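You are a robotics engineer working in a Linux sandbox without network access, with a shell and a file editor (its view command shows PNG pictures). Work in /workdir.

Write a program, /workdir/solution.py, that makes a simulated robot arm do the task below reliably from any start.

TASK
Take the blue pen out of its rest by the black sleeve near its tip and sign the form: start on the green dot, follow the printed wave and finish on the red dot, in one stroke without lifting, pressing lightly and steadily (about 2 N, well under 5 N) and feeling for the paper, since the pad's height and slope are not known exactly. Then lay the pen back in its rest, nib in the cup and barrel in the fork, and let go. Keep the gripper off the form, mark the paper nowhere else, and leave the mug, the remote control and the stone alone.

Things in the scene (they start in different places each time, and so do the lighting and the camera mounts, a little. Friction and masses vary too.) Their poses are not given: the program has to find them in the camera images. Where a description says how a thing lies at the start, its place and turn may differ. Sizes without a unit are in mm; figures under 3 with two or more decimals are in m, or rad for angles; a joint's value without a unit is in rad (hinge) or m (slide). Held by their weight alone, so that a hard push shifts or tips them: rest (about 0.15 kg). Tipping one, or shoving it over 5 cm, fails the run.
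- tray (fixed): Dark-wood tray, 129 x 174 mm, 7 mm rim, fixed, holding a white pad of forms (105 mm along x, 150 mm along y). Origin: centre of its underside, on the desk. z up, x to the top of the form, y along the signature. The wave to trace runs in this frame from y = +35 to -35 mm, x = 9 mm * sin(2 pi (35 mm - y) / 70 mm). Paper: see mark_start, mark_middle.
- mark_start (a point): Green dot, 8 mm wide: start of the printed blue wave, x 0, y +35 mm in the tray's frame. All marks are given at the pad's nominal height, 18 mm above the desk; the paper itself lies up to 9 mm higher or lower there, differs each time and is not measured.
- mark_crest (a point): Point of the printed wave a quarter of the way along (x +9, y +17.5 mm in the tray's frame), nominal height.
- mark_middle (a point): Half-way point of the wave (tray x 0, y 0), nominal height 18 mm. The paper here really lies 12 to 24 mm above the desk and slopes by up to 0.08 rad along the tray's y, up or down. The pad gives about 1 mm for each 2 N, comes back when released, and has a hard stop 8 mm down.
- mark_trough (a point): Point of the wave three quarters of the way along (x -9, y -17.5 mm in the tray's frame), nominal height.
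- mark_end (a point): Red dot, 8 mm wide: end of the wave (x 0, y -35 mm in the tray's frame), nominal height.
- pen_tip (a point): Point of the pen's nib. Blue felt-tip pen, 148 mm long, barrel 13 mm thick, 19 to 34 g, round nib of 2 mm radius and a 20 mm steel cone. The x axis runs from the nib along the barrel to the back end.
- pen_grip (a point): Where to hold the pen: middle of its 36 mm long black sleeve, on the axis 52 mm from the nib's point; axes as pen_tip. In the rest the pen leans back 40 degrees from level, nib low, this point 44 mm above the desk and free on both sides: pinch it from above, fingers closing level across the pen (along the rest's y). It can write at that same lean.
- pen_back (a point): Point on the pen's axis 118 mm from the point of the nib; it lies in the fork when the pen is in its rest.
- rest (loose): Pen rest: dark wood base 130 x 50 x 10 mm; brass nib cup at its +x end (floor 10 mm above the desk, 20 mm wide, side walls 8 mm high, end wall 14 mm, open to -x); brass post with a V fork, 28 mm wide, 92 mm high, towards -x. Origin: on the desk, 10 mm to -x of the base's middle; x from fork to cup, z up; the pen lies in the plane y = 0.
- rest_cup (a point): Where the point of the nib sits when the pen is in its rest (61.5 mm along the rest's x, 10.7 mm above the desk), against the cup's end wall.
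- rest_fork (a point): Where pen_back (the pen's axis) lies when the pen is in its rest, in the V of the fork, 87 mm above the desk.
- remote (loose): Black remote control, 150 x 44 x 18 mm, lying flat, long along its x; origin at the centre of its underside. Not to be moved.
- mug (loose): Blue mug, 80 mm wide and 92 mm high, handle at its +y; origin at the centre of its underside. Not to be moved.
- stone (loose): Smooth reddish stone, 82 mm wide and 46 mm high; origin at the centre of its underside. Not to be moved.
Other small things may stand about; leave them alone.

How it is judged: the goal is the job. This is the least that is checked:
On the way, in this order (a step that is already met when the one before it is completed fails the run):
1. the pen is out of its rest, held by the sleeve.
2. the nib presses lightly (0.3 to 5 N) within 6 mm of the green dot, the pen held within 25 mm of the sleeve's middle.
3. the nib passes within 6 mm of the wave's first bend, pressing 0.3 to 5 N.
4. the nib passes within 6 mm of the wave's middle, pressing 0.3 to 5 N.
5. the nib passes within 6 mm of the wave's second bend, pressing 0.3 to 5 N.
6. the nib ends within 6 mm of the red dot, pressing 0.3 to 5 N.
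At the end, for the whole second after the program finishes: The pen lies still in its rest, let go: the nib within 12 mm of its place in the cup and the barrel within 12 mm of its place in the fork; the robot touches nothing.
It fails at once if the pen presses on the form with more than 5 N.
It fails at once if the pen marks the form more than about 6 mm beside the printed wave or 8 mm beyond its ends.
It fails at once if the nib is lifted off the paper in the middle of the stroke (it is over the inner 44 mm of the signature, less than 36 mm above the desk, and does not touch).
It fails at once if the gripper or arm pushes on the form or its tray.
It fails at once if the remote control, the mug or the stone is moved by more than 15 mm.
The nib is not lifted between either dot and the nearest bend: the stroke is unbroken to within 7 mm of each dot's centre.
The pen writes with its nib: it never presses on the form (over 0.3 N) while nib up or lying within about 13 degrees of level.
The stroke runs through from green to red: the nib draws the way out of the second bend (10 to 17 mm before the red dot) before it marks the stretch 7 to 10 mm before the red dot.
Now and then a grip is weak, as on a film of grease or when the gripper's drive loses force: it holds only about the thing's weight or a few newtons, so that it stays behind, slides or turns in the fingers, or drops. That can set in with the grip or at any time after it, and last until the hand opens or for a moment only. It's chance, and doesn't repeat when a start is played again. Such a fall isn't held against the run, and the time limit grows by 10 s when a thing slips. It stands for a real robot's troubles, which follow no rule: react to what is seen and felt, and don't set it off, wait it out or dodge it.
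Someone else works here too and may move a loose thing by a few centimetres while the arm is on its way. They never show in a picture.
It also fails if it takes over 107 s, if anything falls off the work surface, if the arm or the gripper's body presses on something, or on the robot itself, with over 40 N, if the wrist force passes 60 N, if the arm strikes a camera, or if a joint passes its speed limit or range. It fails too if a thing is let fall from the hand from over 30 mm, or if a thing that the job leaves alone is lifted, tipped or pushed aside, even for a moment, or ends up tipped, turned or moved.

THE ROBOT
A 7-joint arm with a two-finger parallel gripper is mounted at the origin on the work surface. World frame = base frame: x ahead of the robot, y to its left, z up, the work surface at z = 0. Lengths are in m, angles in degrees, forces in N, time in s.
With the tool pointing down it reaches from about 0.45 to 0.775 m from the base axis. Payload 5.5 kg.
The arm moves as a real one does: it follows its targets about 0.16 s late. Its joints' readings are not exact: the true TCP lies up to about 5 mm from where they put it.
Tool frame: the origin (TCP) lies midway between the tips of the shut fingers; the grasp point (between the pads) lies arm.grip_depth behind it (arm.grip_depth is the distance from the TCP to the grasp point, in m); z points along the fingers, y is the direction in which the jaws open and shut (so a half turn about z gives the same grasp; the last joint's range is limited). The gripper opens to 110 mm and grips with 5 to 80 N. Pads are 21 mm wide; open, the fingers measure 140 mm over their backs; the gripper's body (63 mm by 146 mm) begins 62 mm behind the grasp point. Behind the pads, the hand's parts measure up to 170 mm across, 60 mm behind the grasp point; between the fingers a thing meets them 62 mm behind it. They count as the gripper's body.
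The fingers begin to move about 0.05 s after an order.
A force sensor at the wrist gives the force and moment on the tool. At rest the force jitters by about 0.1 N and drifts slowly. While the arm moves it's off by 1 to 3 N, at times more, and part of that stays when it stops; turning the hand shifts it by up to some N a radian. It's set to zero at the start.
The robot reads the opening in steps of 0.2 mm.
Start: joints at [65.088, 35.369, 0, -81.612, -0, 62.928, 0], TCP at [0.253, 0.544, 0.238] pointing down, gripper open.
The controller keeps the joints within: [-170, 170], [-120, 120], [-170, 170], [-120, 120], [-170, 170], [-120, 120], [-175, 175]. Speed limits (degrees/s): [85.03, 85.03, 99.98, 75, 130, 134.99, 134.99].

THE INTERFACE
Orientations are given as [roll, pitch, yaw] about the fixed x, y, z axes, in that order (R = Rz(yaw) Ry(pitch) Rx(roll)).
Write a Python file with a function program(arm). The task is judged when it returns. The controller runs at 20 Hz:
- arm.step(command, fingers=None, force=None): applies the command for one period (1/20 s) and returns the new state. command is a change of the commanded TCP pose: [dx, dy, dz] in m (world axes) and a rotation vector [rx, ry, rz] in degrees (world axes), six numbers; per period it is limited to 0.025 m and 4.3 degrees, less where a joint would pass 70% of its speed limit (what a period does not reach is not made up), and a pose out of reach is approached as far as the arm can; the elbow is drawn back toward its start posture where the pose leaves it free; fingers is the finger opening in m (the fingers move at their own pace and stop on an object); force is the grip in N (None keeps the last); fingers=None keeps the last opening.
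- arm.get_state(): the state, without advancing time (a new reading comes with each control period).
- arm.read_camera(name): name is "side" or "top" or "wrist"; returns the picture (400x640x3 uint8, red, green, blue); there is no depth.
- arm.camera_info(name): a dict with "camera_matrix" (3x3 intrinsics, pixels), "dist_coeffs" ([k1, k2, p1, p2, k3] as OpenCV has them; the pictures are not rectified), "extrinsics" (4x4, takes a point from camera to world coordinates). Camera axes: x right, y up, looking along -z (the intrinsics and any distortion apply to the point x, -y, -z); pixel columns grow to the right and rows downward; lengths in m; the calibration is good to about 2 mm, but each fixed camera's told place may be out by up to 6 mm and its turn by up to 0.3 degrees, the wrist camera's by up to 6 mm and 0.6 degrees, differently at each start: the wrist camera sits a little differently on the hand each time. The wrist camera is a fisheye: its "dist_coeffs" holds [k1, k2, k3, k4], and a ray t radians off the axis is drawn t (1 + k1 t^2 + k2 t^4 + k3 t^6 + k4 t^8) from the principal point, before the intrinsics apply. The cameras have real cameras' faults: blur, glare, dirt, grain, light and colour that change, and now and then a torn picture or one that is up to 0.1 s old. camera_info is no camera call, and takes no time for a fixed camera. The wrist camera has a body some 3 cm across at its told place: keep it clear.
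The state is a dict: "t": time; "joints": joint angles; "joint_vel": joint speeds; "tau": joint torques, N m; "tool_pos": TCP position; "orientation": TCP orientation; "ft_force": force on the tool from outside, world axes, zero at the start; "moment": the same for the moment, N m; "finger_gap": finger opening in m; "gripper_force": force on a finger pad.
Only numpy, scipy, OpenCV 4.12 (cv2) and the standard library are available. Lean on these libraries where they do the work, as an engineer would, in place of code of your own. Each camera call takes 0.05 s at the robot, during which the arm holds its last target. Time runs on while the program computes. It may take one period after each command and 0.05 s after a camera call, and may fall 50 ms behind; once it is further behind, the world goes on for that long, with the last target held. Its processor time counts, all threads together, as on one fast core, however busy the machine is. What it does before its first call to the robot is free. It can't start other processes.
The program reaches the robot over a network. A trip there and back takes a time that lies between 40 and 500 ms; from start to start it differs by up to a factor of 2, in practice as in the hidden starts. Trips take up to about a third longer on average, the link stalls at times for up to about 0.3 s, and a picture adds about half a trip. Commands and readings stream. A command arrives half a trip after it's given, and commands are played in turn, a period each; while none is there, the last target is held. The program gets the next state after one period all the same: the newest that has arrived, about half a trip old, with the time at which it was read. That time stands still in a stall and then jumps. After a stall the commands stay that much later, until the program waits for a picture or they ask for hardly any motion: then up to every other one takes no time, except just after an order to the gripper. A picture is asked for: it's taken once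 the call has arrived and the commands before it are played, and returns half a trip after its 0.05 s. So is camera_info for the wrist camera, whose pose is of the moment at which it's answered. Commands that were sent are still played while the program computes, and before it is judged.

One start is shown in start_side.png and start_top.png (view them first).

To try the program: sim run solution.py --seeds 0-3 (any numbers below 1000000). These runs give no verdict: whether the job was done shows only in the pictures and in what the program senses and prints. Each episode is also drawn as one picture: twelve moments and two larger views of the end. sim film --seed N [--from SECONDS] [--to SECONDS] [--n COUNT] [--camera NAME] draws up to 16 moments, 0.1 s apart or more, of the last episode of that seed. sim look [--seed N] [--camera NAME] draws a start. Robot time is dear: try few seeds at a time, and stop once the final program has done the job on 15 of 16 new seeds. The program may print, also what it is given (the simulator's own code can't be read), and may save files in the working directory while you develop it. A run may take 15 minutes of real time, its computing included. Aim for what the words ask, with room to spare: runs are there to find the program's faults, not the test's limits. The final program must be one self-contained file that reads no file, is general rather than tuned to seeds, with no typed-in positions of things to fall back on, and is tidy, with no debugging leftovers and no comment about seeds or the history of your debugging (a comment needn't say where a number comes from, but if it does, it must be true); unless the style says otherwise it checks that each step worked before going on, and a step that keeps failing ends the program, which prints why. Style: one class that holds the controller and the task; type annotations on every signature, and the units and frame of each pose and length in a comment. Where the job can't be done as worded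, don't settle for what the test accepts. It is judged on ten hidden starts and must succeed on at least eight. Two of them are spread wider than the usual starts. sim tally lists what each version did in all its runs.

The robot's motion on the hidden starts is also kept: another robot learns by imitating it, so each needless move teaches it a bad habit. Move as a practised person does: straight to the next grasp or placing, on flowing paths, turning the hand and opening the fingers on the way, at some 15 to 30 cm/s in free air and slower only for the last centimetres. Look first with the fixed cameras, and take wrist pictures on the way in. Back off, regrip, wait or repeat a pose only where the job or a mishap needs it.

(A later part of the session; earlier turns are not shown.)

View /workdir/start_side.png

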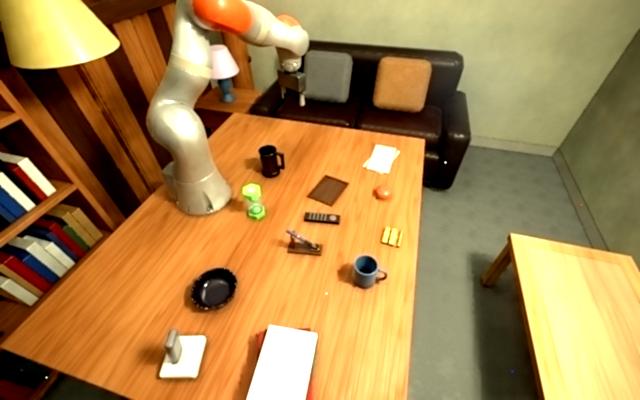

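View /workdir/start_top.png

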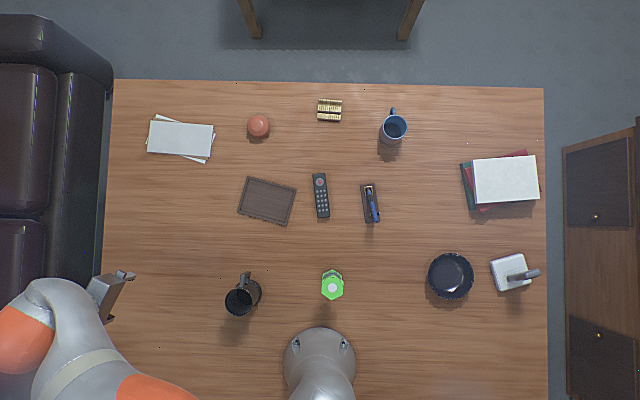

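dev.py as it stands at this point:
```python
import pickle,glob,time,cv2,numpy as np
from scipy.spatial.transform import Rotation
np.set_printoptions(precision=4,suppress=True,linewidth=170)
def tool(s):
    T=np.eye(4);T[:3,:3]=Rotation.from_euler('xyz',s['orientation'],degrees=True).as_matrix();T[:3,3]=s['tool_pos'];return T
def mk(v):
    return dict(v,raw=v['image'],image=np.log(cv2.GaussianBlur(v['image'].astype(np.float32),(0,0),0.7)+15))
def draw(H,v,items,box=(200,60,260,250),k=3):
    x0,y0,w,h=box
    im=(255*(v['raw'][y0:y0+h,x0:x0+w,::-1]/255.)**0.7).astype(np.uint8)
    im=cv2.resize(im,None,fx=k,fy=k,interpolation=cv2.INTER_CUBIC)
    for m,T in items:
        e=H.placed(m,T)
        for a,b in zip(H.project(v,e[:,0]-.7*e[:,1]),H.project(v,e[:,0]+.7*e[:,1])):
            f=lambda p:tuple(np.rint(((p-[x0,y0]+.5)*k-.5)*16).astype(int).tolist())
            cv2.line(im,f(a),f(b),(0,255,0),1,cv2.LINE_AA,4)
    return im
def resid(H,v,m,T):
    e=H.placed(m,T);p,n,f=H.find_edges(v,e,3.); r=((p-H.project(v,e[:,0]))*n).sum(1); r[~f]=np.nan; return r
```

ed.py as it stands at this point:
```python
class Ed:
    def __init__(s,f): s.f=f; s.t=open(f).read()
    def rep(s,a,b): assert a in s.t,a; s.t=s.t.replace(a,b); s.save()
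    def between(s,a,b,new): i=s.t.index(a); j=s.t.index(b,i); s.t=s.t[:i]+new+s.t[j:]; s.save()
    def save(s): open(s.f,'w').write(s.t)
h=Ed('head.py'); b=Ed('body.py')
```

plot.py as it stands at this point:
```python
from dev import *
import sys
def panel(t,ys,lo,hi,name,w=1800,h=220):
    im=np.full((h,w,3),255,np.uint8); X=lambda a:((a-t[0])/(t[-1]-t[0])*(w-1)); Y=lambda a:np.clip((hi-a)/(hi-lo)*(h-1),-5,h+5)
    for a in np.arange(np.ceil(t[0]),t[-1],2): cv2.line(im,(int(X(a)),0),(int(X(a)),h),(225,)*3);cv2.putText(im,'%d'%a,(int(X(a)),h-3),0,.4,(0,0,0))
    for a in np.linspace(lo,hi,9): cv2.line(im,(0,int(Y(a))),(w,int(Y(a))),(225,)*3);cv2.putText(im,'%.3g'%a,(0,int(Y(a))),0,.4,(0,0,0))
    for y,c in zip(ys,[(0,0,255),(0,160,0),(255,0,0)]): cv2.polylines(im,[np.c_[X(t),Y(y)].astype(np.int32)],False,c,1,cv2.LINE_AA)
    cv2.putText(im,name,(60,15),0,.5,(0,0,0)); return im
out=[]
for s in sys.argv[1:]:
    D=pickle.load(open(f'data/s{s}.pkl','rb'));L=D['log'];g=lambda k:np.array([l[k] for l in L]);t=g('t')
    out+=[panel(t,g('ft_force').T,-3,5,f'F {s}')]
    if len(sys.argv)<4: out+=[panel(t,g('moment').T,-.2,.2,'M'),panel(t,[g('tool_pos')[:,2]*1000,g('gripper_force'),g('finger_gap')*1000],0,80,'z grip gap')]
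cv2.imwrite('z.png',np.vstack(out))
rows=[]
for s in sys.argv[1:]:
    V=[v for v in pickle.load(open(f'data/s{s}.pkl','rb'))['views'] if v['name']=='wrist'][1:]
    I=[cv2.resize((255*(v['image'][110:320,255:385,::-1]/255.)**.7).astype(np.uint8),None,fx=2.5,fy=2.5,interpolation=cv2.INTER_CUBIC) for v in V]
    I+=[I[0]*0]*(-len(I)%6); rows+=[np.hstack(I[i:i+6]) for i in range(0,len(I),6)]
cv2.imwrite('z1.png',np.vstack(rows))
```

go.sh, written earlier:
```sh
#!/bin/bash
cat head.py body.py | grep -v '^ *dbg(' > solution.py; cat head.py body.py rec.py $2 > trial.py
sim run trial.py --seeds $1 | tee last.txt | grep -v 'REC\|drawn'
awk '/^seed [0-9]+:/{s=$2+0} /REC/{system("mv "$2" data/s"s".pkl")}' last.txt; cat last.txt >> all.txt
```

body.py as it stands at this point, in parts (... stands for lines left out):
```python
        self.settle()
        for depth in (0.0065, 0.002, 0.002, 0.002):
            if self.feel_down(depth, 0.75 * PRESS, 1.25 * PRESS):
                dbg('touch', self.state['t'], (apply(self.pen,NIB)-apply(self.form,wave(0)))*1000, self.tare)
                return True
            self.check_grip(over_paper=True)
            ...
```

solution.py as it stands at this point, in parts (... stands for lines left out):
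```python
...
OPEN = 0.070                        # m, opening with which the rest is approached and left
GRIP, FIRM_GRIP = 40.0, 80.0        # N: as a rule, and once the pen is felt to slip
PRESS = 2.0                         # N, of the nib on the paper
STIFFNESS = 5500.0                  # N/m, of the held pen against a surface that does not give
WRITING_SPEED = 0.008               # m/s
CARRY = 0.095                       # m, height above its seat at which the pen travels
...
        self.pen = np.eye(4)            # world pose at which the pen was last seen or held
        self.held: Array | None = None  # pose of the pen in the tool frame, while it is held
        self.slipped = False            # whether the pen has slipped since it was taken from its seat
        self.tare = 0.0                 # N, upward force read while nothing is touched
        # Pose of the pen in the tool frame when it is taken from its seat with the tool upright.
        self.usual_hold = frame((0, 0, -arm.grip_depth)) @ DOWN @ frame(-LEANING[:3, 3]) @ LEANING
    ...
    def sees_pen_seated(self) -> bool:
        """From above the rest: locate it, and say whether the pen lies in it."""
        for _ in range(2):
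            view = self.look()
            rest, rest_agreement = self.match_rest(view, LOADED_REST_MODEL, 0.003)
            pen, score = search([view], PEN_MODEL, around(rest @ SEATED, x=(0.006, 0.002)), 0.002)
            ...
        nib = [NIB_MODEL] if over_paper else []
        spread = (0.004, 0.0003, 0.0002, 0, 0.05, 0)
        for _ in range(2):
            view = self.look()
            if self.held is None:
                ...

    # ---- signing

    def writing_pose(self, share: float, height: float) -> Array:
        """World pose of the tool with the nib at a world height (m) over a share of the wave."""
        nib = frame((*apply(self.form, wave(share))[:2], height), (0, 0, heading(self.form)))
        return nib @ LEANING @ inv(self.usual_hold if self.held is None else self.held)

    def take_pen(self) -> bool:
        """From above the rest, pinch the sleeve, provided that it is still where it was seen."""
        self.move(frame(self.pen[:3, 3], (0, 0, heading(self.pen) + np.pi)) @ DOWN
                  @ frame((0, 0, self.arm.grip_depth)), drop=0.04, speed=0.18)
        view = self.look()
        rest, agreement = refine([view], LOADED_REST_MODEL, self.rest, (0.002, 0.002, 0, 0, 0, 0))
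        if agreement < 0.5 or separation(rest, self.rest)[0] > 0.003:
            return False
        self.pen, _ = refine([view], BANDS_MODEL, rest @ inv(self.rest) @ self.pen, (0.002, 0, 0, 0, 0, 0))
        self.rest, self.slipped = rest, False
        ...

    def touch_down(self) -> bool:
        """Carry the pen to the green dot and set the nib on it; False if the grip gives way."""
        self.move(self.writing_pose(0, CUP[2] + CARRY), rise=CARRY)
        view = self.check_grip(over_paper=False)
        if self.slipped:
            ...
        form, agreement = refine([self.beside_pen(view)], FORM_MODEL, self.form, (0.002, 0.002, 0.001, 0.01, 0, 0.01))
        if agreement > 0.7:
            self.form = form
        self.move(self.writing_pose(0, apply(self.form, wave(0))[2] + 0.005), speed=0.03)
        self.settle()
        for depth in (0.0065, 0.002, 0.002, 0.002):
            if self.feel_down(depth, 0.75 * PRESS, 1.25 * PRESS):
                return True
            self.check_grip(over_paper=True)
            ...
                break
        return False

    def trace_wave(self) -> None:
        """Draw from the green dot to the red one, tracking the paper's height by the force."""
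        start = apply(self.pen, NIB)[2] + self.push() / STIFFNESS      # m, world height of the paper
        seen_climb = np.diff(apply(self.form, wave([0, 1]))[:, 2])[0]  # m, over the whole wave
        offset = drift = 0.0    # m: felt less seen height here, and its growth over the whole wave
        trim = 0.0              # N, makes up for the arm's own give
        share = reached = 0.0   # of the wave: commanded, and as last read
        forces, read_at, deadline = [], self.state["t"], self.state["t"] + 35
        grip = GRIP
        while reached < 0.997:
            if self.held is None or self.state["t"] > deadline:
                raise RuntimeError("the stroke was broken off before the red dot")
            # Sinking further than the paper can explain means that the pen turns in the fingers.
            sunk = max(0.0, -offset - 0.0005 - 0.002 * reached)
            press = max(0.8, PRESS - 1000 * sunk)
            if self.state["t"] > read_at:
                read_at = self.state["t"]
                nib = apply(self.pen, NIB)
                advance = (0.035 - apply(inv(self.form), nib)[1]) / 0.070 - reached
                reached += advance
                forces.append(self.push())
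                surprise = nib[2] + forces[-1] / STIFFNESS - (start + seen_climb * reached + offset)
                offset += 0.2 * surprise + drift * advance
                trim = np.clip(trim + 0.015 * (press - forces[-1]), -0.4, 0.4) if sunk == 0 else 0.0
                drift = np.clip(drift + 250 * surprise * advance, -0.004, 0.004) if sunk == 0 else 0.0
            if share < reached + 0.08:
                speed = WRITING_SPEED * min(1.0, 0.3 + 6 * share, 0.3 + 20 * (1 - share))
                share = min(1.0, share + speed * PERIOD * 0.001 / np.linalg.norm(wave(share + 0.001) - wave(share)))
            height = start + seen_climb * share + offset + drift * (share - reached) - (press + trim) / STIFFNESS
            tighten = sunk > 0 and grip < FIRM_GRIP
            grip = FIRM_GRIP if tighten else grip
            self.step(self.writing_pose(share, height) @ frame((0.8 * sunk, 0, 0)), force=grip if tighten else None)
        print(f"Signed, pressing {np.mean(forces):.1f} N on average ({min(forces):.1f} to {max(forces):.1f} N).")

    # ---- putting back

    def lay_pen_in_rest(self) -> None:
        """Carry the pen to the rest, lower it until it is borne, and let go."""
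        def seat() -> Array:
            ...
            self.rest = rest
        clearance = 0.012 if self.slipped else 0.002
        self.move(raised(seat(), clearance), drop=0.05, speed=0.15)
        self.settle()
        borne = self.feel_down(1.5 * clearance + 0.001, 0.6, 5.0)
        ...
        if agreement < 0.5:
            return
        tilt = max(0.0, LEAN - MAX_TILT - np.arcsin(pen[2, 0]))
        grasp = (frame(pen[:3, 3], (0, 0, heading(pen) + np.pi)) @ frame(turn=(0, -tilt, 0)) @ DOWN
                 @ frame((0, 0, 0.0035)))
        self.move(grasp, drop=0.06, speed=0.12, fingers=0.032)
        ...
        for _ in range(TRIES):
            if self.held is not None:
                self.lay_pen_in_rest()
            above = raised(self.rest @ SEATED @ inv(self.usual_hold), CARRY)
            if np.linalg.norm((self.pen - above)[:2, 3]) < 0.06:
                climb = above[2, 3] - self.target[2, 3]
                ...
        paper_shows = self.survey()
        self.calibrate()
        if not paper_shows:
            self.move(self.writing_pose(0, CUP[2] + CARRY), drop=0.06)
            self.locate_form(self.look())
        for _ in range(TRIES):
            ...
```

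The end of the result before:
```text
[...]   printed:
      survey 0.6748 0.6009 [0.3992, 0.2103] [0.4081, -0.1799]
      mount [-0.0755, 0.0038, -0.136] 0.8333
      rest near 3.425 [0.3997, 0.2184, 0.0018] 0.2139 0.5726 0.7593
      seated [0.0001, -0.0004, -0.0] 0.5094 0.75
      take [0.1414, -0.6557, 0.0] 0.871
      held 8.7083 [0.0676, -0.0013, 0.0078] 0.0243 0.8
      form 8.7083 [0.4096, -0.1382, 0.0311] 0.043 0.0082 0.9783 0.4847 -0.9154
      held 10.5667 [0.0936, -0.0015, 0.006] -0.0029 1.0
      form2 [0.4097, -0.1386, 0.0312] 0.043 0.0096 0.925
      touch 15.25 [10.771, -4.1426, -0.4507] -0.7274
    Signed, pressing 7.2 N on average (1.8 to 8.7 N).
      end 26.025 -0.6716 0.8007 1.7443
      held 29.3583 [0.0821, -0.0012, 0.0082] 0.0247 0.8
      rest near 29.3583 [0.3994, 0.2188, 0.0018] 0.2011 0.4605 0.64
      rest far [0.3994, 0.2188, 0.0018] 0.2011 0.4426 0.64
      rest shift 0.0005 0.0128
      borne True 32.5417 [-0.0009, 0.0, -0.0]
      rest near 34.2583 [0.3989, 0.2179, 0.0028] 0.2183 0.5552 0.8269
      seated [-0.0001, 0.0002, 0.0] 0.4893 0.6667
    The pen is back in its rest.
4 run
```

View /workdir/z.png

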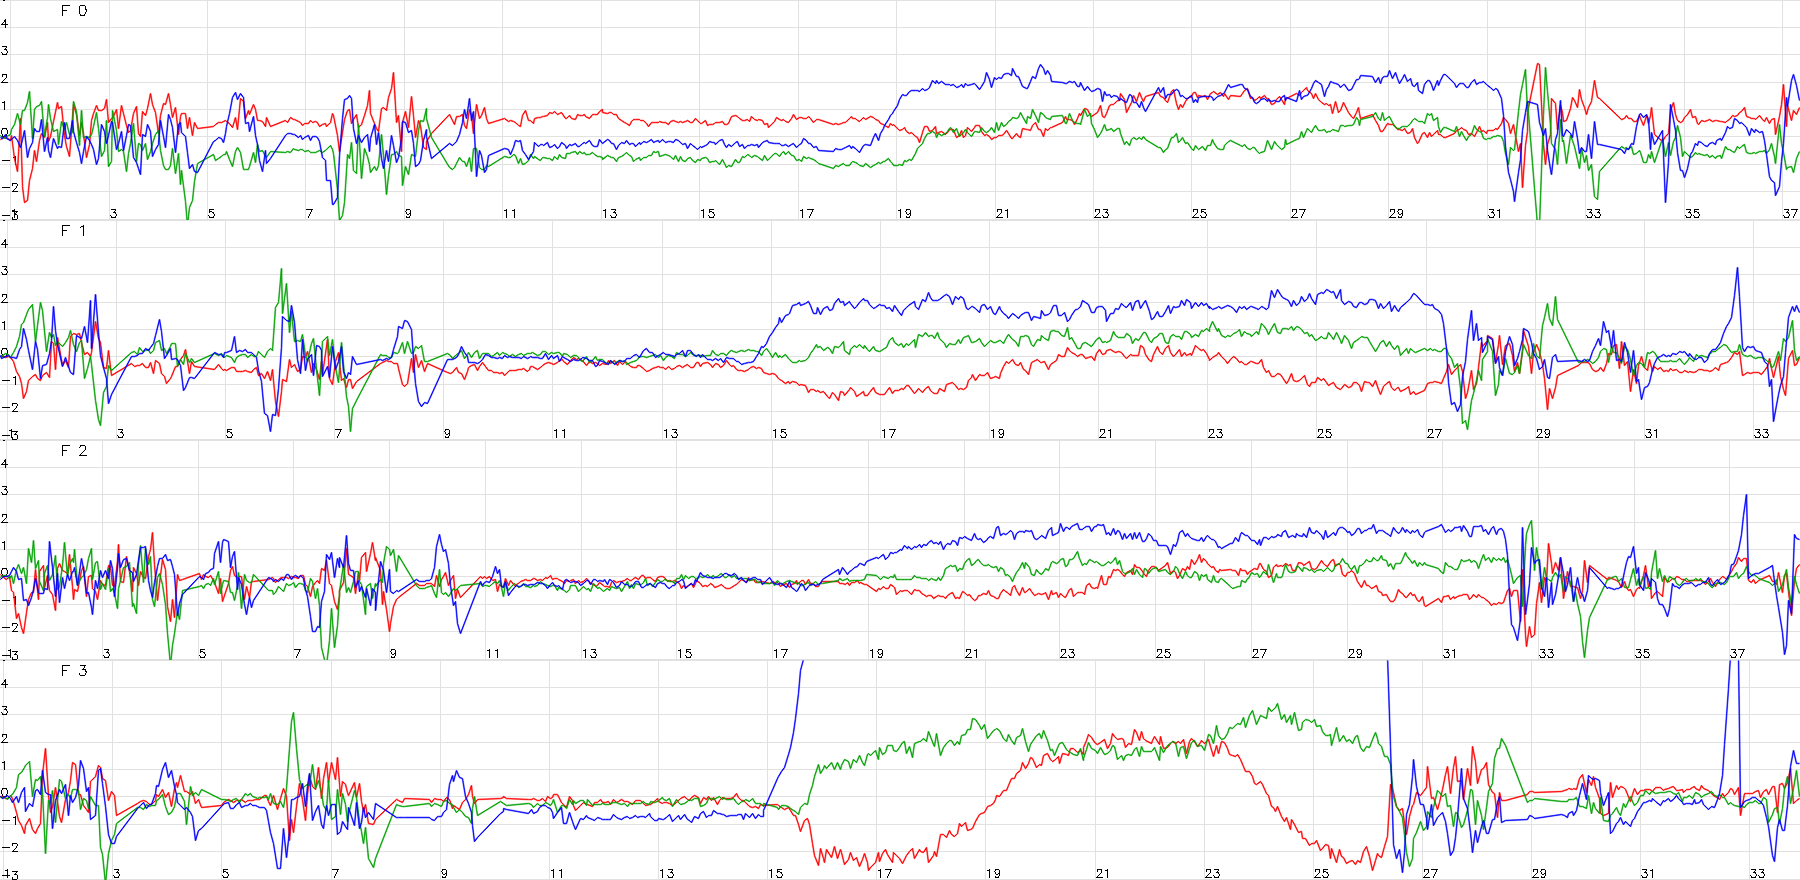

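```bash
cd /workdir; cat > probe.py <<'E'
def _program(arm):
    p=PenSigner(arm); print(p.survey()); p.calibrate(); p.seat_pen(); p.take_pen()
    p.move(p.writing_pose(0.5,.105),rise=CARRY); V=[p.beside_pen(p.look())]
    m=np.concatenate([TRAY_MODEL,outline(0.0575,0.080,0.007,BRIGHTER,(4,2))])
    T,_=search(V,m,around(raised(p.form,-.016),x=(.015,.002),y=(.015,.002),rz=(.06,.03)),.002)
    T,q=refine(V,m,T,(.005,.005,.005,0,0,.05)); print('tray',T[:3,3],q)
    at=lambda x,y,z:T@frame((x,y,z))@LEANING@inv(p.held)
    for y in(.0,-.1):
        p.move(at(-.02,y,.03)); p.look()
    for name,x,y,z in [('desk-',0,-.1,0),('rim',0,-.0835,.007),('gap',0,-.0775,.004),('visible paper',0,-.068,.006),('middle',0,0,.004),('low end',0,.068,.004),('gap',0,.0775,.004),('desk+',0,.1,0)]:
        p.move(at(x,y,z+.007),rise=.02,drop=.01,speed=.1); p.settle(); ok=p.feel_down(.012,1.0,3.); p.hold(8)
        print(name,ok,np.round(apply(inv(T)@p.pen,NIB)*1000,2),round(p.push(),2))
E
./go.sh 14 probe.py; sim film --seed 0 --from 17 --to 32 --n 4 --camera wrist
```

```text
seed 14: ran (75.85 s, 0.14 s of it while the program computed)
  peaks (forces smoothed over 0.04 s; joint_speed as a share of its limit): {'wrist_N': 2.63, 'joint_speed': 0.3}
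  printed:
      survey 0.667 0.5858 [0.607, 0.114] [0.523, -0.19]
    False
      mount [-0.0786, 0.005, -0.1377] 1.0
      rest near 3.9417 [0.6126, 0.112, 0.0028] 0.2659 0.5872 0.8889
      seated [0.0003, 0.0001, -0.0] 0.5499 0.75
      take [-0.7891, -0.5208, 0.0] 0.7812
    tray [ 0.5313417  -0.19597735  0.00329501] 0.84
    desk- True [ -0.   -99.99  -0.65] 2.32
    rim True [-2.000e-02 -8.351e+01  6.280e+00] 2.18
    gap True [-3.000e-02 -7.754e+01  2.240e+00] 2.37
    visible paper True [ 3.000e-02 -6.798e+01  2.220e+00] 2.73
    middle True [-0.   -0.05  2.  ] 2.53
    low end True [-2.000e-02  6.801e+01  1.870e+00] 2.7
    gap True [2.00e-02 7.74e+01 4.83e+00] 1.39
    desk+ True [-2.00e-02  1.00e+02 -1.18e+00] 2.78
1 run
picture: /workdir/pics/part_1_0.png
```

```bash
cd /workdir; python3 - <<'E'
from dev import *
L=pickle.load(open('data/s14.pkl','rb'))['log'];g=lambda k:np.array([l[k] for l in L]);P=g('tool_pos');F=g('ft_force')[:,2]
key=np.round(g('cmd')[:,1],6);u,i,c=np.unique(key,return_index=True,return_counts=True)
for k in u[c>40][np.argsort(i[c>40])]:
    m=key==k;z=P[m,2];f=F[m];z=(z-z.min())*1000;f=f-np.median(f[z>3])
    print([round(float(f[(z>=a)&(z<a+.3)].mean()),1) for a in np.arange(0,3,.3)])
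for s,a,b in((0,14,31),(2,16,32)):
    L=pickle.load(open(f'data/s{s}.pkl','rb'))['log']
    print([(round(float(l['tool_pos'][2]*1000),2),round(float(l['ft_force'][2]),1)) for l in L[::8] if a<l['t']<b])
E
```

View /workdir/pics/part_1_0.png

```text
[2.0, 0.5, 0.1, 0.2, 0.1, 0.2, 0.2, 0.0, -0.0, 0.0]
[1.8, 0.3, -0.1, -0.1, -0.1, -0.1, -0.1, 0.0, -0.0, 0.1]
[2.1, 0.2, -0.2, -0.2, -0.1, -0.0, 0.1, 0.2, 0.2, 0.2]
[2.3, 0.5, -0.1, -0.1, -0.1, -0.2, -0.3, -0.1, 0.1, 0.0]
[2.2, 0.4, -0.3, -0.3, -0.1, -0.1, -0.1, -0.2, -0.1, -0.1]
[2.3, 0.8, 0.3, 0.2, 0.2, 0.1, 0.0, 0.1, 0.0, 0.2]
[1.3, 0.8, 0.6, 0.2, 0.1, 0.1, 0.0, 0.0, 0.0, -0.1]
[2.1, 0.4, -0.0, -0.0, -0.0, -0.1, -0.1, -0.2, -0.0, 0.0]
[(56.83, -0.2), (56.34, -0.4), (55.82, -0.3), (55.29, -0.4), (54.78, -0.3), (54.25, -0.1), (53.77, -0.3), (53.2, -0.1), (52.74, -0.5), (52.4, -0.5), (51.9, -0.1), (51.5, 1.1), (51.38, 1.7), (51.37, 2.1), (51.4, 1.8), (51.34, 1.9), (51.32, 2.1), (51.27, 2.2), (51.27, 2.1), (51.22, 2.0), (51.27, 2.0), (51.32, 1.7), (51.34, 1.5), (51.35, 1.3), (51.32, 0.9), (51.25, 1.7), (51.28, 1.2), (51.25, 1.4), (51.19, 1.8), (51.21, 1.4), (51.21, 1.3), (51.16, 1.4), (51.09, 1.8), (51.02, 2.0), (51.05, 1.7), (51.05, 2.2), (51.07, 2.4), (51.09, 2.1), (51.11, 2.1), (51.09, 2.3), (51.14, 1.8)]
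[(48.06, 0.1), (47.66, -0.1), (47.21, -0.0), (46.74, -0.2), (46.28, -0.4), (45.77, 0.1), (45.48, 0.5), (45.18, 0.7), (44.96, 0.9), (44.71, 1.1), (44.58, 1.2), (44.57, 1.3), (44.53, 1.6), (44.53, 1.4), (44.52, 1.6), (44.5, 1.7), (44.46, 1.8), (44.47, 1.7), (44.51, 1.8), (44.57, 1.6), (44.65, 1.4), (44.66, 1.4), (44.67, 1.2), (44.66, 1.5), (44.66, 1.3), (44.67, 1.0), (44.65, 1.6), (44.61, 1.1), (44.55, 1.5), (44.56, 1.5), (44.51, 1.7), (44.49, 1.8), (44.49, 1.8), (44.49, 1.6), (44.53, 1.7), (44.47, 1.6), (44.43, 1.7), (44.35, 1.7), (44.34, 1.5)]
```

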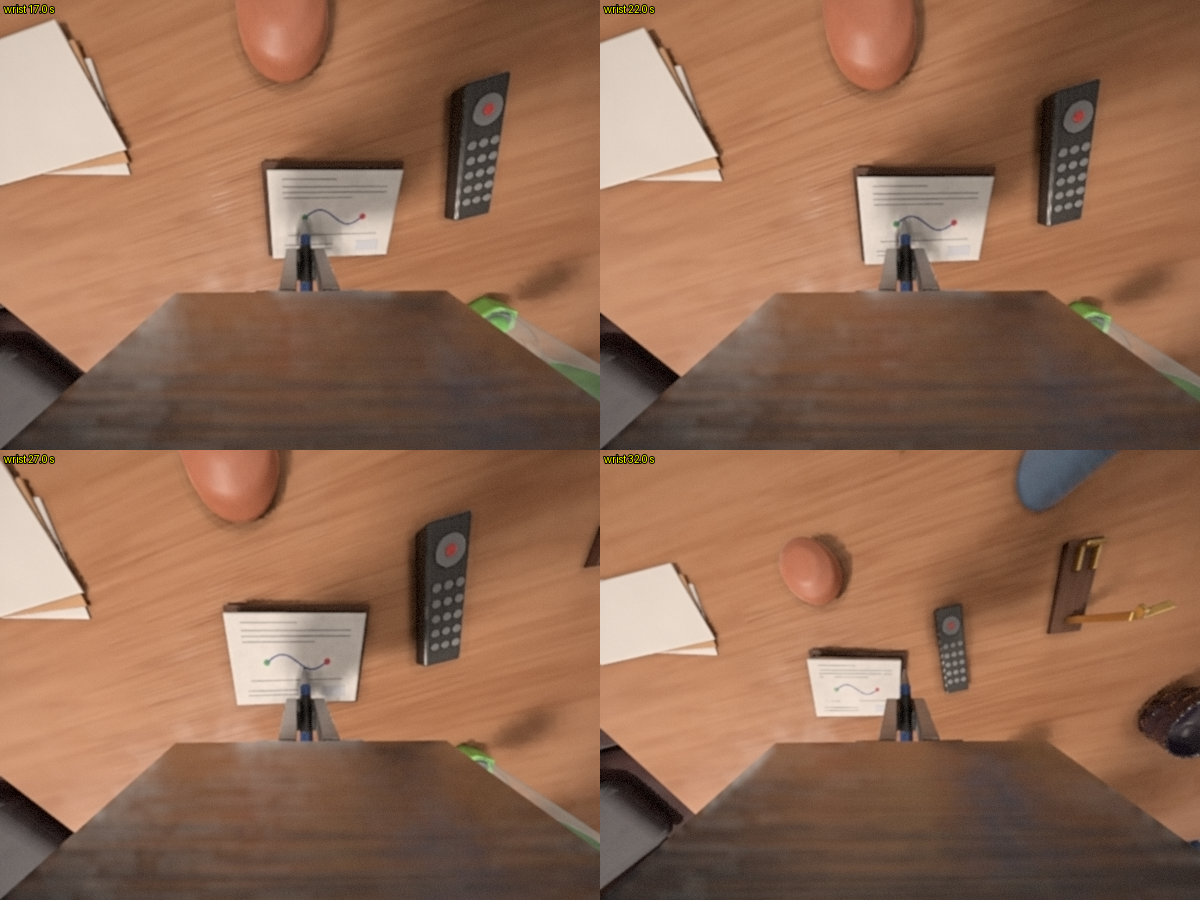

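```bash
cd /workdir; python3 - <<'E'
from ed import *
b.rep('''TRIES = 4

''','''TRIES = 4


def reach_tilt(tool: Array) -> float:
    """Tilt (rad, top towards the camera's side) that a world pose of the tool needs near the base.

    It keeps the wrist far enough out for the elbow to stay within its range.
    """
    wrist = apply(tool, (0, 0, -0.283))[:2]
    radius = np.linalg.norm(wrist)
    outward = -tool[:2, 0] @ wrist / radius
    return float(np.clip(max(0.0, 0.428 - radius) / 0.28 * outward / max(outward ** 2, 0.1), -0.3, 0.3))


def grasp_pose(pen: Array, depth: float, tilt: float = 0.0) -> Array:
    """World pose of the tool, tilted (rad), with the TCP depth (m) past the sleeve of a pen's world pose."""
    level = frame(pen[:3, 3], (0, 0, heading(pen) + np.pi))
    tilt += reach_tilt(level @ frame(turn=(0, tilt, 0)) @ DOWN)
    return level @ frame(turn=(0, tilt, 0)) @ DOWN @ frame((0, 0, depth))

''')
b.between("        self.move(frame(self.pen[:3, 3], (0, 0, heading","        view = self.look()","        self.move(grasp_pose(self.pen, self.arm.grip_depth), drop=0.04, speed=0.18)\n")
b.between("        grasp = (frame(pen[:3, 3]","        self.settle()","        self.move(grasp_pose(pen, 0.0035, -tilt), drop=0.06, speed=0.12, fingers=0.032)\n")
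b.rep("raised(self.rest @ SEATED @ inv(self.usual_hold), CARRY)","raised(grasp_pose(self.rest @ SEATED, self.arm.grip_depth), CARRY)")
b.between("    def writing_pose(","    def take_pen",'''    def writing_pose(self, share: float, height: float) -> Array:
        """World pose of the tool with the nib at a world height (m) over a share of the wave."""
        nib = frame((*apply(self.form, wave(share))[:2], height), (0, 0, heading(self.form)))
        hold = self.usual_hold if self.held is None else self.held
        return nib @ frame(turn=(0, self.steeper, 0)) @ LEANING @ inv(hold)

    def go_over_form(self, rise: float, drop: float) -> None:
        """Move to carrying height over the green dot (rise and drop in m, as for move)."""
        self.steeper = 0.0
        self.steeper = max((reach_tilt(self.writing_pose(share, 0)) for share in (0, 0.75, 1)), key=abs)
        self.move(self.writing_pose(0, CUP[2] + CARRY), rise, drop)

''')
b.rep("self.move(self.writing_pose(0, CUP[2] + CARRY), rise=CARRY)","self.go_over_form(rise=CARRY, drop=0.0)")
b.rep("self.move(self.writing_pose(0, CUP[2] + CARRY), drop=0.06)","self.go_over_form(rise=0.0, drop=0.06)")
b.rep("        self.tare = 0.0 ","        self.steeper = 0.0              # rad, added to the pen's lean where the form is near the base\n        self.tare = 0.0 ")
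b.rep("STIFFNESS = 5500.0 ","STIFFNESS = 6000.0 ")
b.between("        self.move(self.writing_pose(0, apply(self.form, wave(0))[2] + 0.005)","            if self.feel_down(depth",'''        # The slope is only trusted once felt: the paper may lie anywhere from level to as seen.
        low, high = np.sort(apply(self.form, wave([0, 0.5]))[:, 2])
        self.move(self.writing_pose(0, high + 0.0035), speed=0.03)
        self.settle()
        for depth in (high - low + 0.006, 0.002, 0.002, 0.002):
''')
b.rep("(apply(self.pen,NIB)-apply(self.form,wave(0)))*1000, self.tare","(apply(self.pen,NIB)-apply(self.form,wave(0)))*1000, 'vs centre', (apply(self.pen,NIB)[2]-self.form[2,3])*1000, self.tare, self.steeper")
b.rep("1.25 * PRESS","1.3 * PRESS")
b.between("    def trace_wave(","    # ---- putting back",'''    def trace_wave(self) -> None:
        """Draw from the green dot to the red one, tracking the paper's height and slope by the force."""
        start = paper = apply(self.pen, NIB)[2] + self.push() / STIFFNESS   # m, world height under the nib
        seen_fall = max(0.0, apply(self.form, wave(0))[2] - apply(self.form, wave(1))[2])  # m, dot to dot
        climb = 0.0             # m, felt rise of the paper from dot to dot
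        trim = 0.0              # N, makes up for the arm's own give
        share = reached = 0.0   # of the wave: commanded, and as last read
        forces, grip, read_at, deadline = [], GRIP, self.state["t"], self.state["t"] + 35
        while reached < 0.997:
            if self.held is None or self.state["t"] > deadline:
                raise RuntimeError("the stroke was broken off before the red dot")
            # Sinking further than the paper can explain means that the pen turns in the fingers:
            # grip harder, press less, and draw the hand back by as much as the nib swings out.
            sunk = max(0.0, start - paper - 0.0007 - (seen_fall + 0.0015) * reached)
            press = max(0.8, PRESS - 1000 * sunk)
            if self.state["t"] > read_at:
                read_at = self.state["t"]
                nib = apply(self.pen, NIB)
                advance = (0.035 - apply(inv(self.form), nib)[1]) / 0.070 - reached
                reached += advance
                forces.append(self.push())
                surprise = nib[2] + forces[-1] / STIFFNESS - paper
                paper += 0.25 * surprise + climb * advance
                climb = np.clip(climb + 250 * surprise * advance, -seen_fall - 0.0015, 0.007)
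                trim = np.clip(trim + 0.015 * (press - forces[-1]), -0.4, 0.4) if sunk == 0 else 0.0
            if share < reached + 0.08:
                speed = WRITING_SPEED * min(1.0, 0.3 + 6 * share, 0.3 + 20 * abs(1 - share))
                share += speed * PERIOD * 0.001 / np.linalg.norm(wave(share + 0.001) - wave(share))
            height = paper + climb * (share - reached) - (press + trim) / STIFFNESS
            tighten = sunk > 0 and grip < FIRM_GRIP
            grip = FIRM_GRIP if tighten else grip
            self.step(self.writing_pose(min(share, 1.005), height) @ frame((0.8 * sunk, 0, 0)),
                      force=grip if tighten else None)
        print(f"Signed, pressing {np.mean(forces):.1f} N on average ({min(forces):.1f} to {max(forces):.1f} N).")
        dbg('end', self.state['t'], seen_fall*1000, (paper-start)*1000, climb*1000, sunk)

''')
b.rep("0.6, 5.0)","0.6, 5.0 if self.slipped else 3.0)")
E
./go.sh 3-9; python3 plot.py 3 4 5 6 7 9
```

View /workdir/z.png

```text
seed 3: ran (36.2 s, 0.28 s of it while the program computed)
  peaks (forces smoothed over 0.04 s; joint_speed as a share of its limit): {'wrist_N': 3.7, 'joint_speed': 0.38}
  printed:
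      survey 0.6748 0.6009 [0.3992, 0.2103] [0.4081, -0.1799]
      mount [-0.0755, 0.0038, -0.136] 0.8333
      rest near 3.4333 [0.3997, 0.2183, 0.0019] 0.2135 0.568 0.7593
      seated [0.0001, -0.0004, 0.0] 0.5096 0.75
      take [0.1517, -0.5995, 0.0] 0.871
      held 8.2 [0.0905, 0.0002, 0.0067] 0.0216 0.8
      form 8.2 [0.4098, -0.1384, 0.0311] 0.0422 0.0071 1.0 0.476 -0.8844
      held 9.5667 [0.1161, -0.0014, 0.0053] -0.0099 1.0
      form2 [0.4103, -0.1385, 0.031] 0.0413 0.0105 0.9762
      touch 14.775 [0.0159, -0.0122, -0.4773] vs centre -0.1087 -0.8268 0.1298
    Signed, pressing 2.0 N on average (1.5 to 2.6 N).
      end 26.5667 0.7371 0.1328 0.2933 0.0
      held 29.3333 [0.0904, 0.0, 0.0071] 0.023 0.8
      rest near 29.3333 [0.3994, 0.2193, 0.0019] 0.1998 0.5438 0.7143
      rest shift 0.0008 0.0137
      borne True 33.1 [-0.0009, -0.0, -0.0]
      rest near 34.7333 [0.399, 0.2179, 0.003] 0.2188 0.553 0.8077
      seated [-0.0001, 0.0002, 0.0] 0.4898 0.6667
    The pen is back in its rest.
seed 4: ran (38.16 s, 0.28 s of it while the program computed)
  peaks (forces smoothed over 0.04 s; joint_speed as a share of its limit): {'wrist_N': 3.73, 'joint_speed': 0.34}
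  printed:
      survey 0.6599 0.7039 [0.555, -0.1027] [0.499, 0.308]
      mount [-0.075, 0.0034, -0.1435] 1.0
      rest near 5.0083 [0.5613, -0.1043, 0.0017] -0.0083 0.5358 0.9375
      seated [-0.0002, -0.0, 0.0] 0.488 0.7368
      take [-0.1641, -0.2631, 0.0] 0.9667
      held 10.1 [0.1384, 0.0015, 0.0071] 0.0236 0.8
      form 10.1 [0.5102, 0.3412, 0.0319] -0.2569 0.0136 0.9574 0.4755 -0.7405
      held 11.3333 [0.1966, 0.002, 0.0054] 0.0271 1.0
      form2 [0.5107, 0.3405, 0.0315] -0.2556 0.012 0.9524
      touch 17.2167 [0.0388, 0.0055, -0.6468] vs centre -0.2274 -0.1482 0.0
    Signed, pressing 1.9 N on average (1.4 to 2.5 N).
      end 28.8667 0.8389 -0.3397 0.0732 0.0
      held 31.5833 [0.1614, -0.0, 0.0058] 0.0207 0.8
      rest near 31.5833 [0.561, -0.1041, 0.0017] -0.0159 0.5001 0.9615
      rest shift 0.0001 0.0076
      borne True 35.0333 [-0.0009, 0.0, 0.0004]
      rest near 36.7083 [0.5609, -0.1041, 0.0026] -0.0067 0.5382 0.913
      seated [-0.0002, 0.0001, 0.0] 0.4395 0.875
    The pen is back in its rest.
seed 5: ran (41.62 s, 0.36 s of it while the program computed)
  peaks (forces smoothed over 0.04 s; joint_speed as a share of its limit): {'wrist_N': 3.68, 'joint_speed': 0.4}
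  printed:
      survey 0.6898 0.7078 [0.427, 0.2221] [0.402, -0.2503]
      mount [-0.0717, 0.0056, -0.1412] 0.9167
      rest near 3.6083 [0.4286, 0.2246, 0.0003] -0.3258 0.5048 0.7826
      seated [0.0002, -0.0003, 0.0] 0.4663 0.6875
      take [-0.2411, -0.2791, 0.0] 0.8
      held 8.4833 [0.1236, 0.0019, 0.0055] 0.0187 0.8
      form 8.4833 [0.4113, -0.2163, 0.0248] -0.1338 -0.0342 0.9783 0.5453 -0.7433
      held 9.825 [0.1339, 0.0004, 0.0043] 0.022 1.0
      form2 [0.4113, -0.2162, 0.0245] -0.1332 -0.034 0.9524
      held 18.375 [0.2074, -0.0017, 0.0056] 0.0248 1.0
      touch 20.025 [0.0411, 0.0324, -4.0468] vs centre -5.2379 -0.3747 0.0181
    Signed, pressing 1.9 N on average (1.1 to 2.8 N).
      end 31.825 0.0 2.841 3.2118 0.0
      held 34.8917 [0.0345, 0.0001, 0.0026] 0.0106 0.8
      rest near 34.8917 [0.4284, 0.2253, 0.0003] -0.3308 0.4405 0.6538
      rest far [0.4284, 0.2253, 0.0003] -0.3306 0.5087 0.6538
      rest shift 0.0006 0.005
      borne True 38.5667 [-0.001, 0.0, 0.0003]
      rest near 40.1667 [0.4283, 0.2246, 0.0014] -0.3254 0.4754 0.8636
      seated [-0.0001, 0.0, -0.0] 0.448 0.9286
    The pen is back in its rest.
seed 6: ran (54.71 s, 0.41 s of it while the program computed)
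  peaks (forces smoothed over 0.04 s; joint_speed as a share of its limit): {'wrist_N': 3.53, 'joint_speed': 0.35}
  printed:
      survey 0.6848 0.7231 [0.5131, -0.212] [0.526, 0.188]
      mount [-0.076, 0.0053, -0.1343] 1.0
      rest near 5.0667 [0.5186, -0.212, 0.0019] 0.1096 0.5519 0.9444
      seated [0.0003, -0.0001, 0.0] 0.4625 0.9
      take [-0.2823, -0.2251, 0.0] 0.9062
      held 9.8 [-0.0522, 0.0057, -0.0004] -0.0057 0.8
      form 9.8 [0.532, 0.227, 0.0195] -0.0812 -0.0581 0.9565 0.1617 -0.5424
      held 11.1667 [0.0783, 0.0088, 0.0016] -0.0027 0.6667
      held 11.6 [0.0056, 0.0028, 0.0002] -0.0014 0.6667
      held far [-0.4091, 0.008, 0.157] 0.3706 0.1148 0.5833
    The pen has moved in the fingers.
      held 14.3917 [0.1123, 0.0003, -0.0] -0.0002 0.4
      held 15.0667 [0.1251, -0.0003, -0.0001] -0.0009 0.4
      held far [0.2923, 0.0408, 0.1693] -0.4316 0.1596 1.0
    The pen has moved in the fingers.
      rest near 15.0667 [0.5185, -0.2118, 0.0019] 0.1073 0.564 0.9355
      rest shift 0.0004 0.0023
      borne True 19.1667 [-0.004, 0.0, 0.0085]
      rest near 20.7417 [0.5181, -0.2117, 0.0026] 0.1069 0.544 0.8148
      seated [-0.0006, -0.0001, 0.0] 0.3864 0.7
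      take [0.1606, -0.2981, 0.0] 0.9062
      held 25.4917 [-0.0845, 0.0023, -0.0031] -0.0219 0.8
      form 25.4917 [0.5319, 0.227, 0.0193] -0.0791 -0.062 0.9783 0.1698 -0.5421
      held 26.7417 [0.0607, 0.0031, -0.0004] -0.0061 0.6667
      held 27.1917 [-0.3026, -0.0005, -0.0012] -0.0068 0.8333
      form2 [0.5325, 0.2261, 0.0198] -0.0808 -0.0577 0.9524
      touch 34.4 [0.0023, -0.018, -1.6717] vs centre -3.6903 -0.105 0.0
    Signed, pressing 1.8 N on average (0.8 to 2.9 N).
      end 46.0917 0.0 3.8251 4.1344 0.0
      held 48.7917 [-0.0699, -0.0009, -0.0035] -0.0229 0.8
      rest near 48.7917 [0.5181, -0.2118, 0.0026] 0.1037 0.5795 0.8929
      rest shift 0.0002 0.0031
      borne True 51.7417 [-0.001, 0.0001, 0.0005]
      rest near 53.275 [0.5179, -0.2116, 0.003] 0.1056 0.5511 0.8148
      seated [-0.0006, 0.0, 0.0] 0.3873 0.75
    The pen is back in its rest.
seed 7: ran (33.97 s, 0.21 s of it while the program computed)
  peaks (forces smoothed over 0.04 s; joint_speed as a share of its limit): {'wrist_N': 3.48, 'joint_speed': 0.35}
  printed:
      survey 0.69 0.6684 [0.4742, 0.1147] [0.544, -0.247]
      mount [-0.0762, 0.002, -0.1373] 0.9167
      rest near 3.75 [0.4754, 0.1165, 0.0029] -0.1584 0.5372 0.8654
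      seated [-0.0001, 0.0002, 0.0] 0.4862 0.6111
      take [0.5649, -0.0343, 0.0] 0.9355
      held 8.0167 [0.1175, -0.0091, 0.0003] -0.0001 0.8
      form 8.0167 [0.5518, -0.2111, 0.0318] -0.1646 0.0046 0.9574 0.2551 -0.7051
      held 9.125 [0.1448, -0.0061, 0.0042] 0.0005 1.0
      form2 [0.5522, -0.2109, 0.0316] -0.1645 0.0061 0.9524
      touch 13.5917 [-0.02, -0.0139, 0.5605] vs centre 0.7724 -0.2507 0.0
    Signed, pressing 1.8 N on average (1.2 to 2.5 N).
      end 25.2417 0.4237 0.0495 0.4059 0.0
      held 27.8083 [0.1218, -0.0035, 0.0011] 0.0019 0.8
      rest near 27.8083 [0.4749, 0.1167, 0.0029] -0.1556 0.5902 0.8929
      rest shift 0.0012 0.0029
      borne True 31.0083 [-0.001, 0.0, 0.0004]
      rest near 32.55 [0.4754, 0.1164, 0.0039] -0.1587 0.5466 0.8846
      seated [-0.0, 0.0003, 0.0] 0.4866 0.6111
    The pen is back in its rest.
seed 8: ran (6.29 s, 0.17 s of it while the program computed)
  peaks (forces smoothed over 0.04 s; joint_speed as a share of its limit): {'wrist_N': 3.77, 'joint_speed': 0.25}
  printed:
      survey 0.6704 0.5813 [0.4807, -0.2973] [0.514, 0.23]
      mount [-0.0774, 0.0022, -0.1374] 1.0
      form 3.25 [0.5142, 0.2776, 0.0329] 0.1611 0.0359 0.7708 0.004 -0.0032
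      form 3.675 [0.5142, 0.2776, 0.0331] 0.1622 0.0337 0.7708 0.0012 0.0041
      form 4.0917 [0.5144, 0.2776, 0.0333] 0.1682 0.0401 0.7708 -0.0015 0.0166
      form 4.525 [0.5143, 0.2778, 0.033] 0.1687 0.0338 0.7917 0.0045 0.0163
    Stopped: no form with its green and red dots lies open in the tray, so nothing was signed.
seed 9: ran (40.39 s, 0.25 s of it while the program computed)
  peaks (forces smoothed over 0.04 s; joint_speed as a share of its limit): {'wrist_N': 2.67, 'joint_speed': 0.31}
  printed:
      survey 0.6277 0.7205 [0.585, 0.1792] [0.468, -0.2737]
      mount [-0.0758, 0.0064, -0.137] 0.9167
      rest near 3.95 [0.58, 0.1802, 0.0013] 0.5508 0.5158 0.8696
      seated [0.0001, -0.0004, 0.0] 0.4335 0.8125
      take [-0.9194, 0.1779, 0.0] 0.8333
      held 9.125 [0.1531, 0.0048, -0.0005] -0.0038 0.8
      form 9.125 [0.4593, -0.242, 0.0279] 0.1647 0.035 0.9574 0.2851 -0.3381
      held 10.5083 [0.0648, -0.0007, 0.0022] 0.0216 1.0
      form2 [0.459, -0.2418, 0.0279] 0.1654 0.0358 0.9756
      touch 18.975 [0.0498, -0.0803, -3.5545] vs centre -2.3012 -0.4113 0.0
    Signed, pressing 2.1 N on average (1.4 to 2.7 N).
      end 30.6167 2.5067 -2.832 -2.3271 0.0
      held 33.8417 [0.1674, 0.005, 0.0025] 0.0039 0.8
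      rest near 33.8417 [0.5802, 0.1801, 0.0013] 0.5599 0.4987 0.8571
      rest shift 0.001 0.0091
      borne True 37.0333 [-0.001, -0.0001, 0.0009]
      rest near 38.9417 [0.5796, 0.1798, 0.0028] 0.5559 0.5074 0.8077
      seated [0.0, -0.0003, 0.0] 0.4512 0.8889
    The pen is back in its rest.
7 run
```

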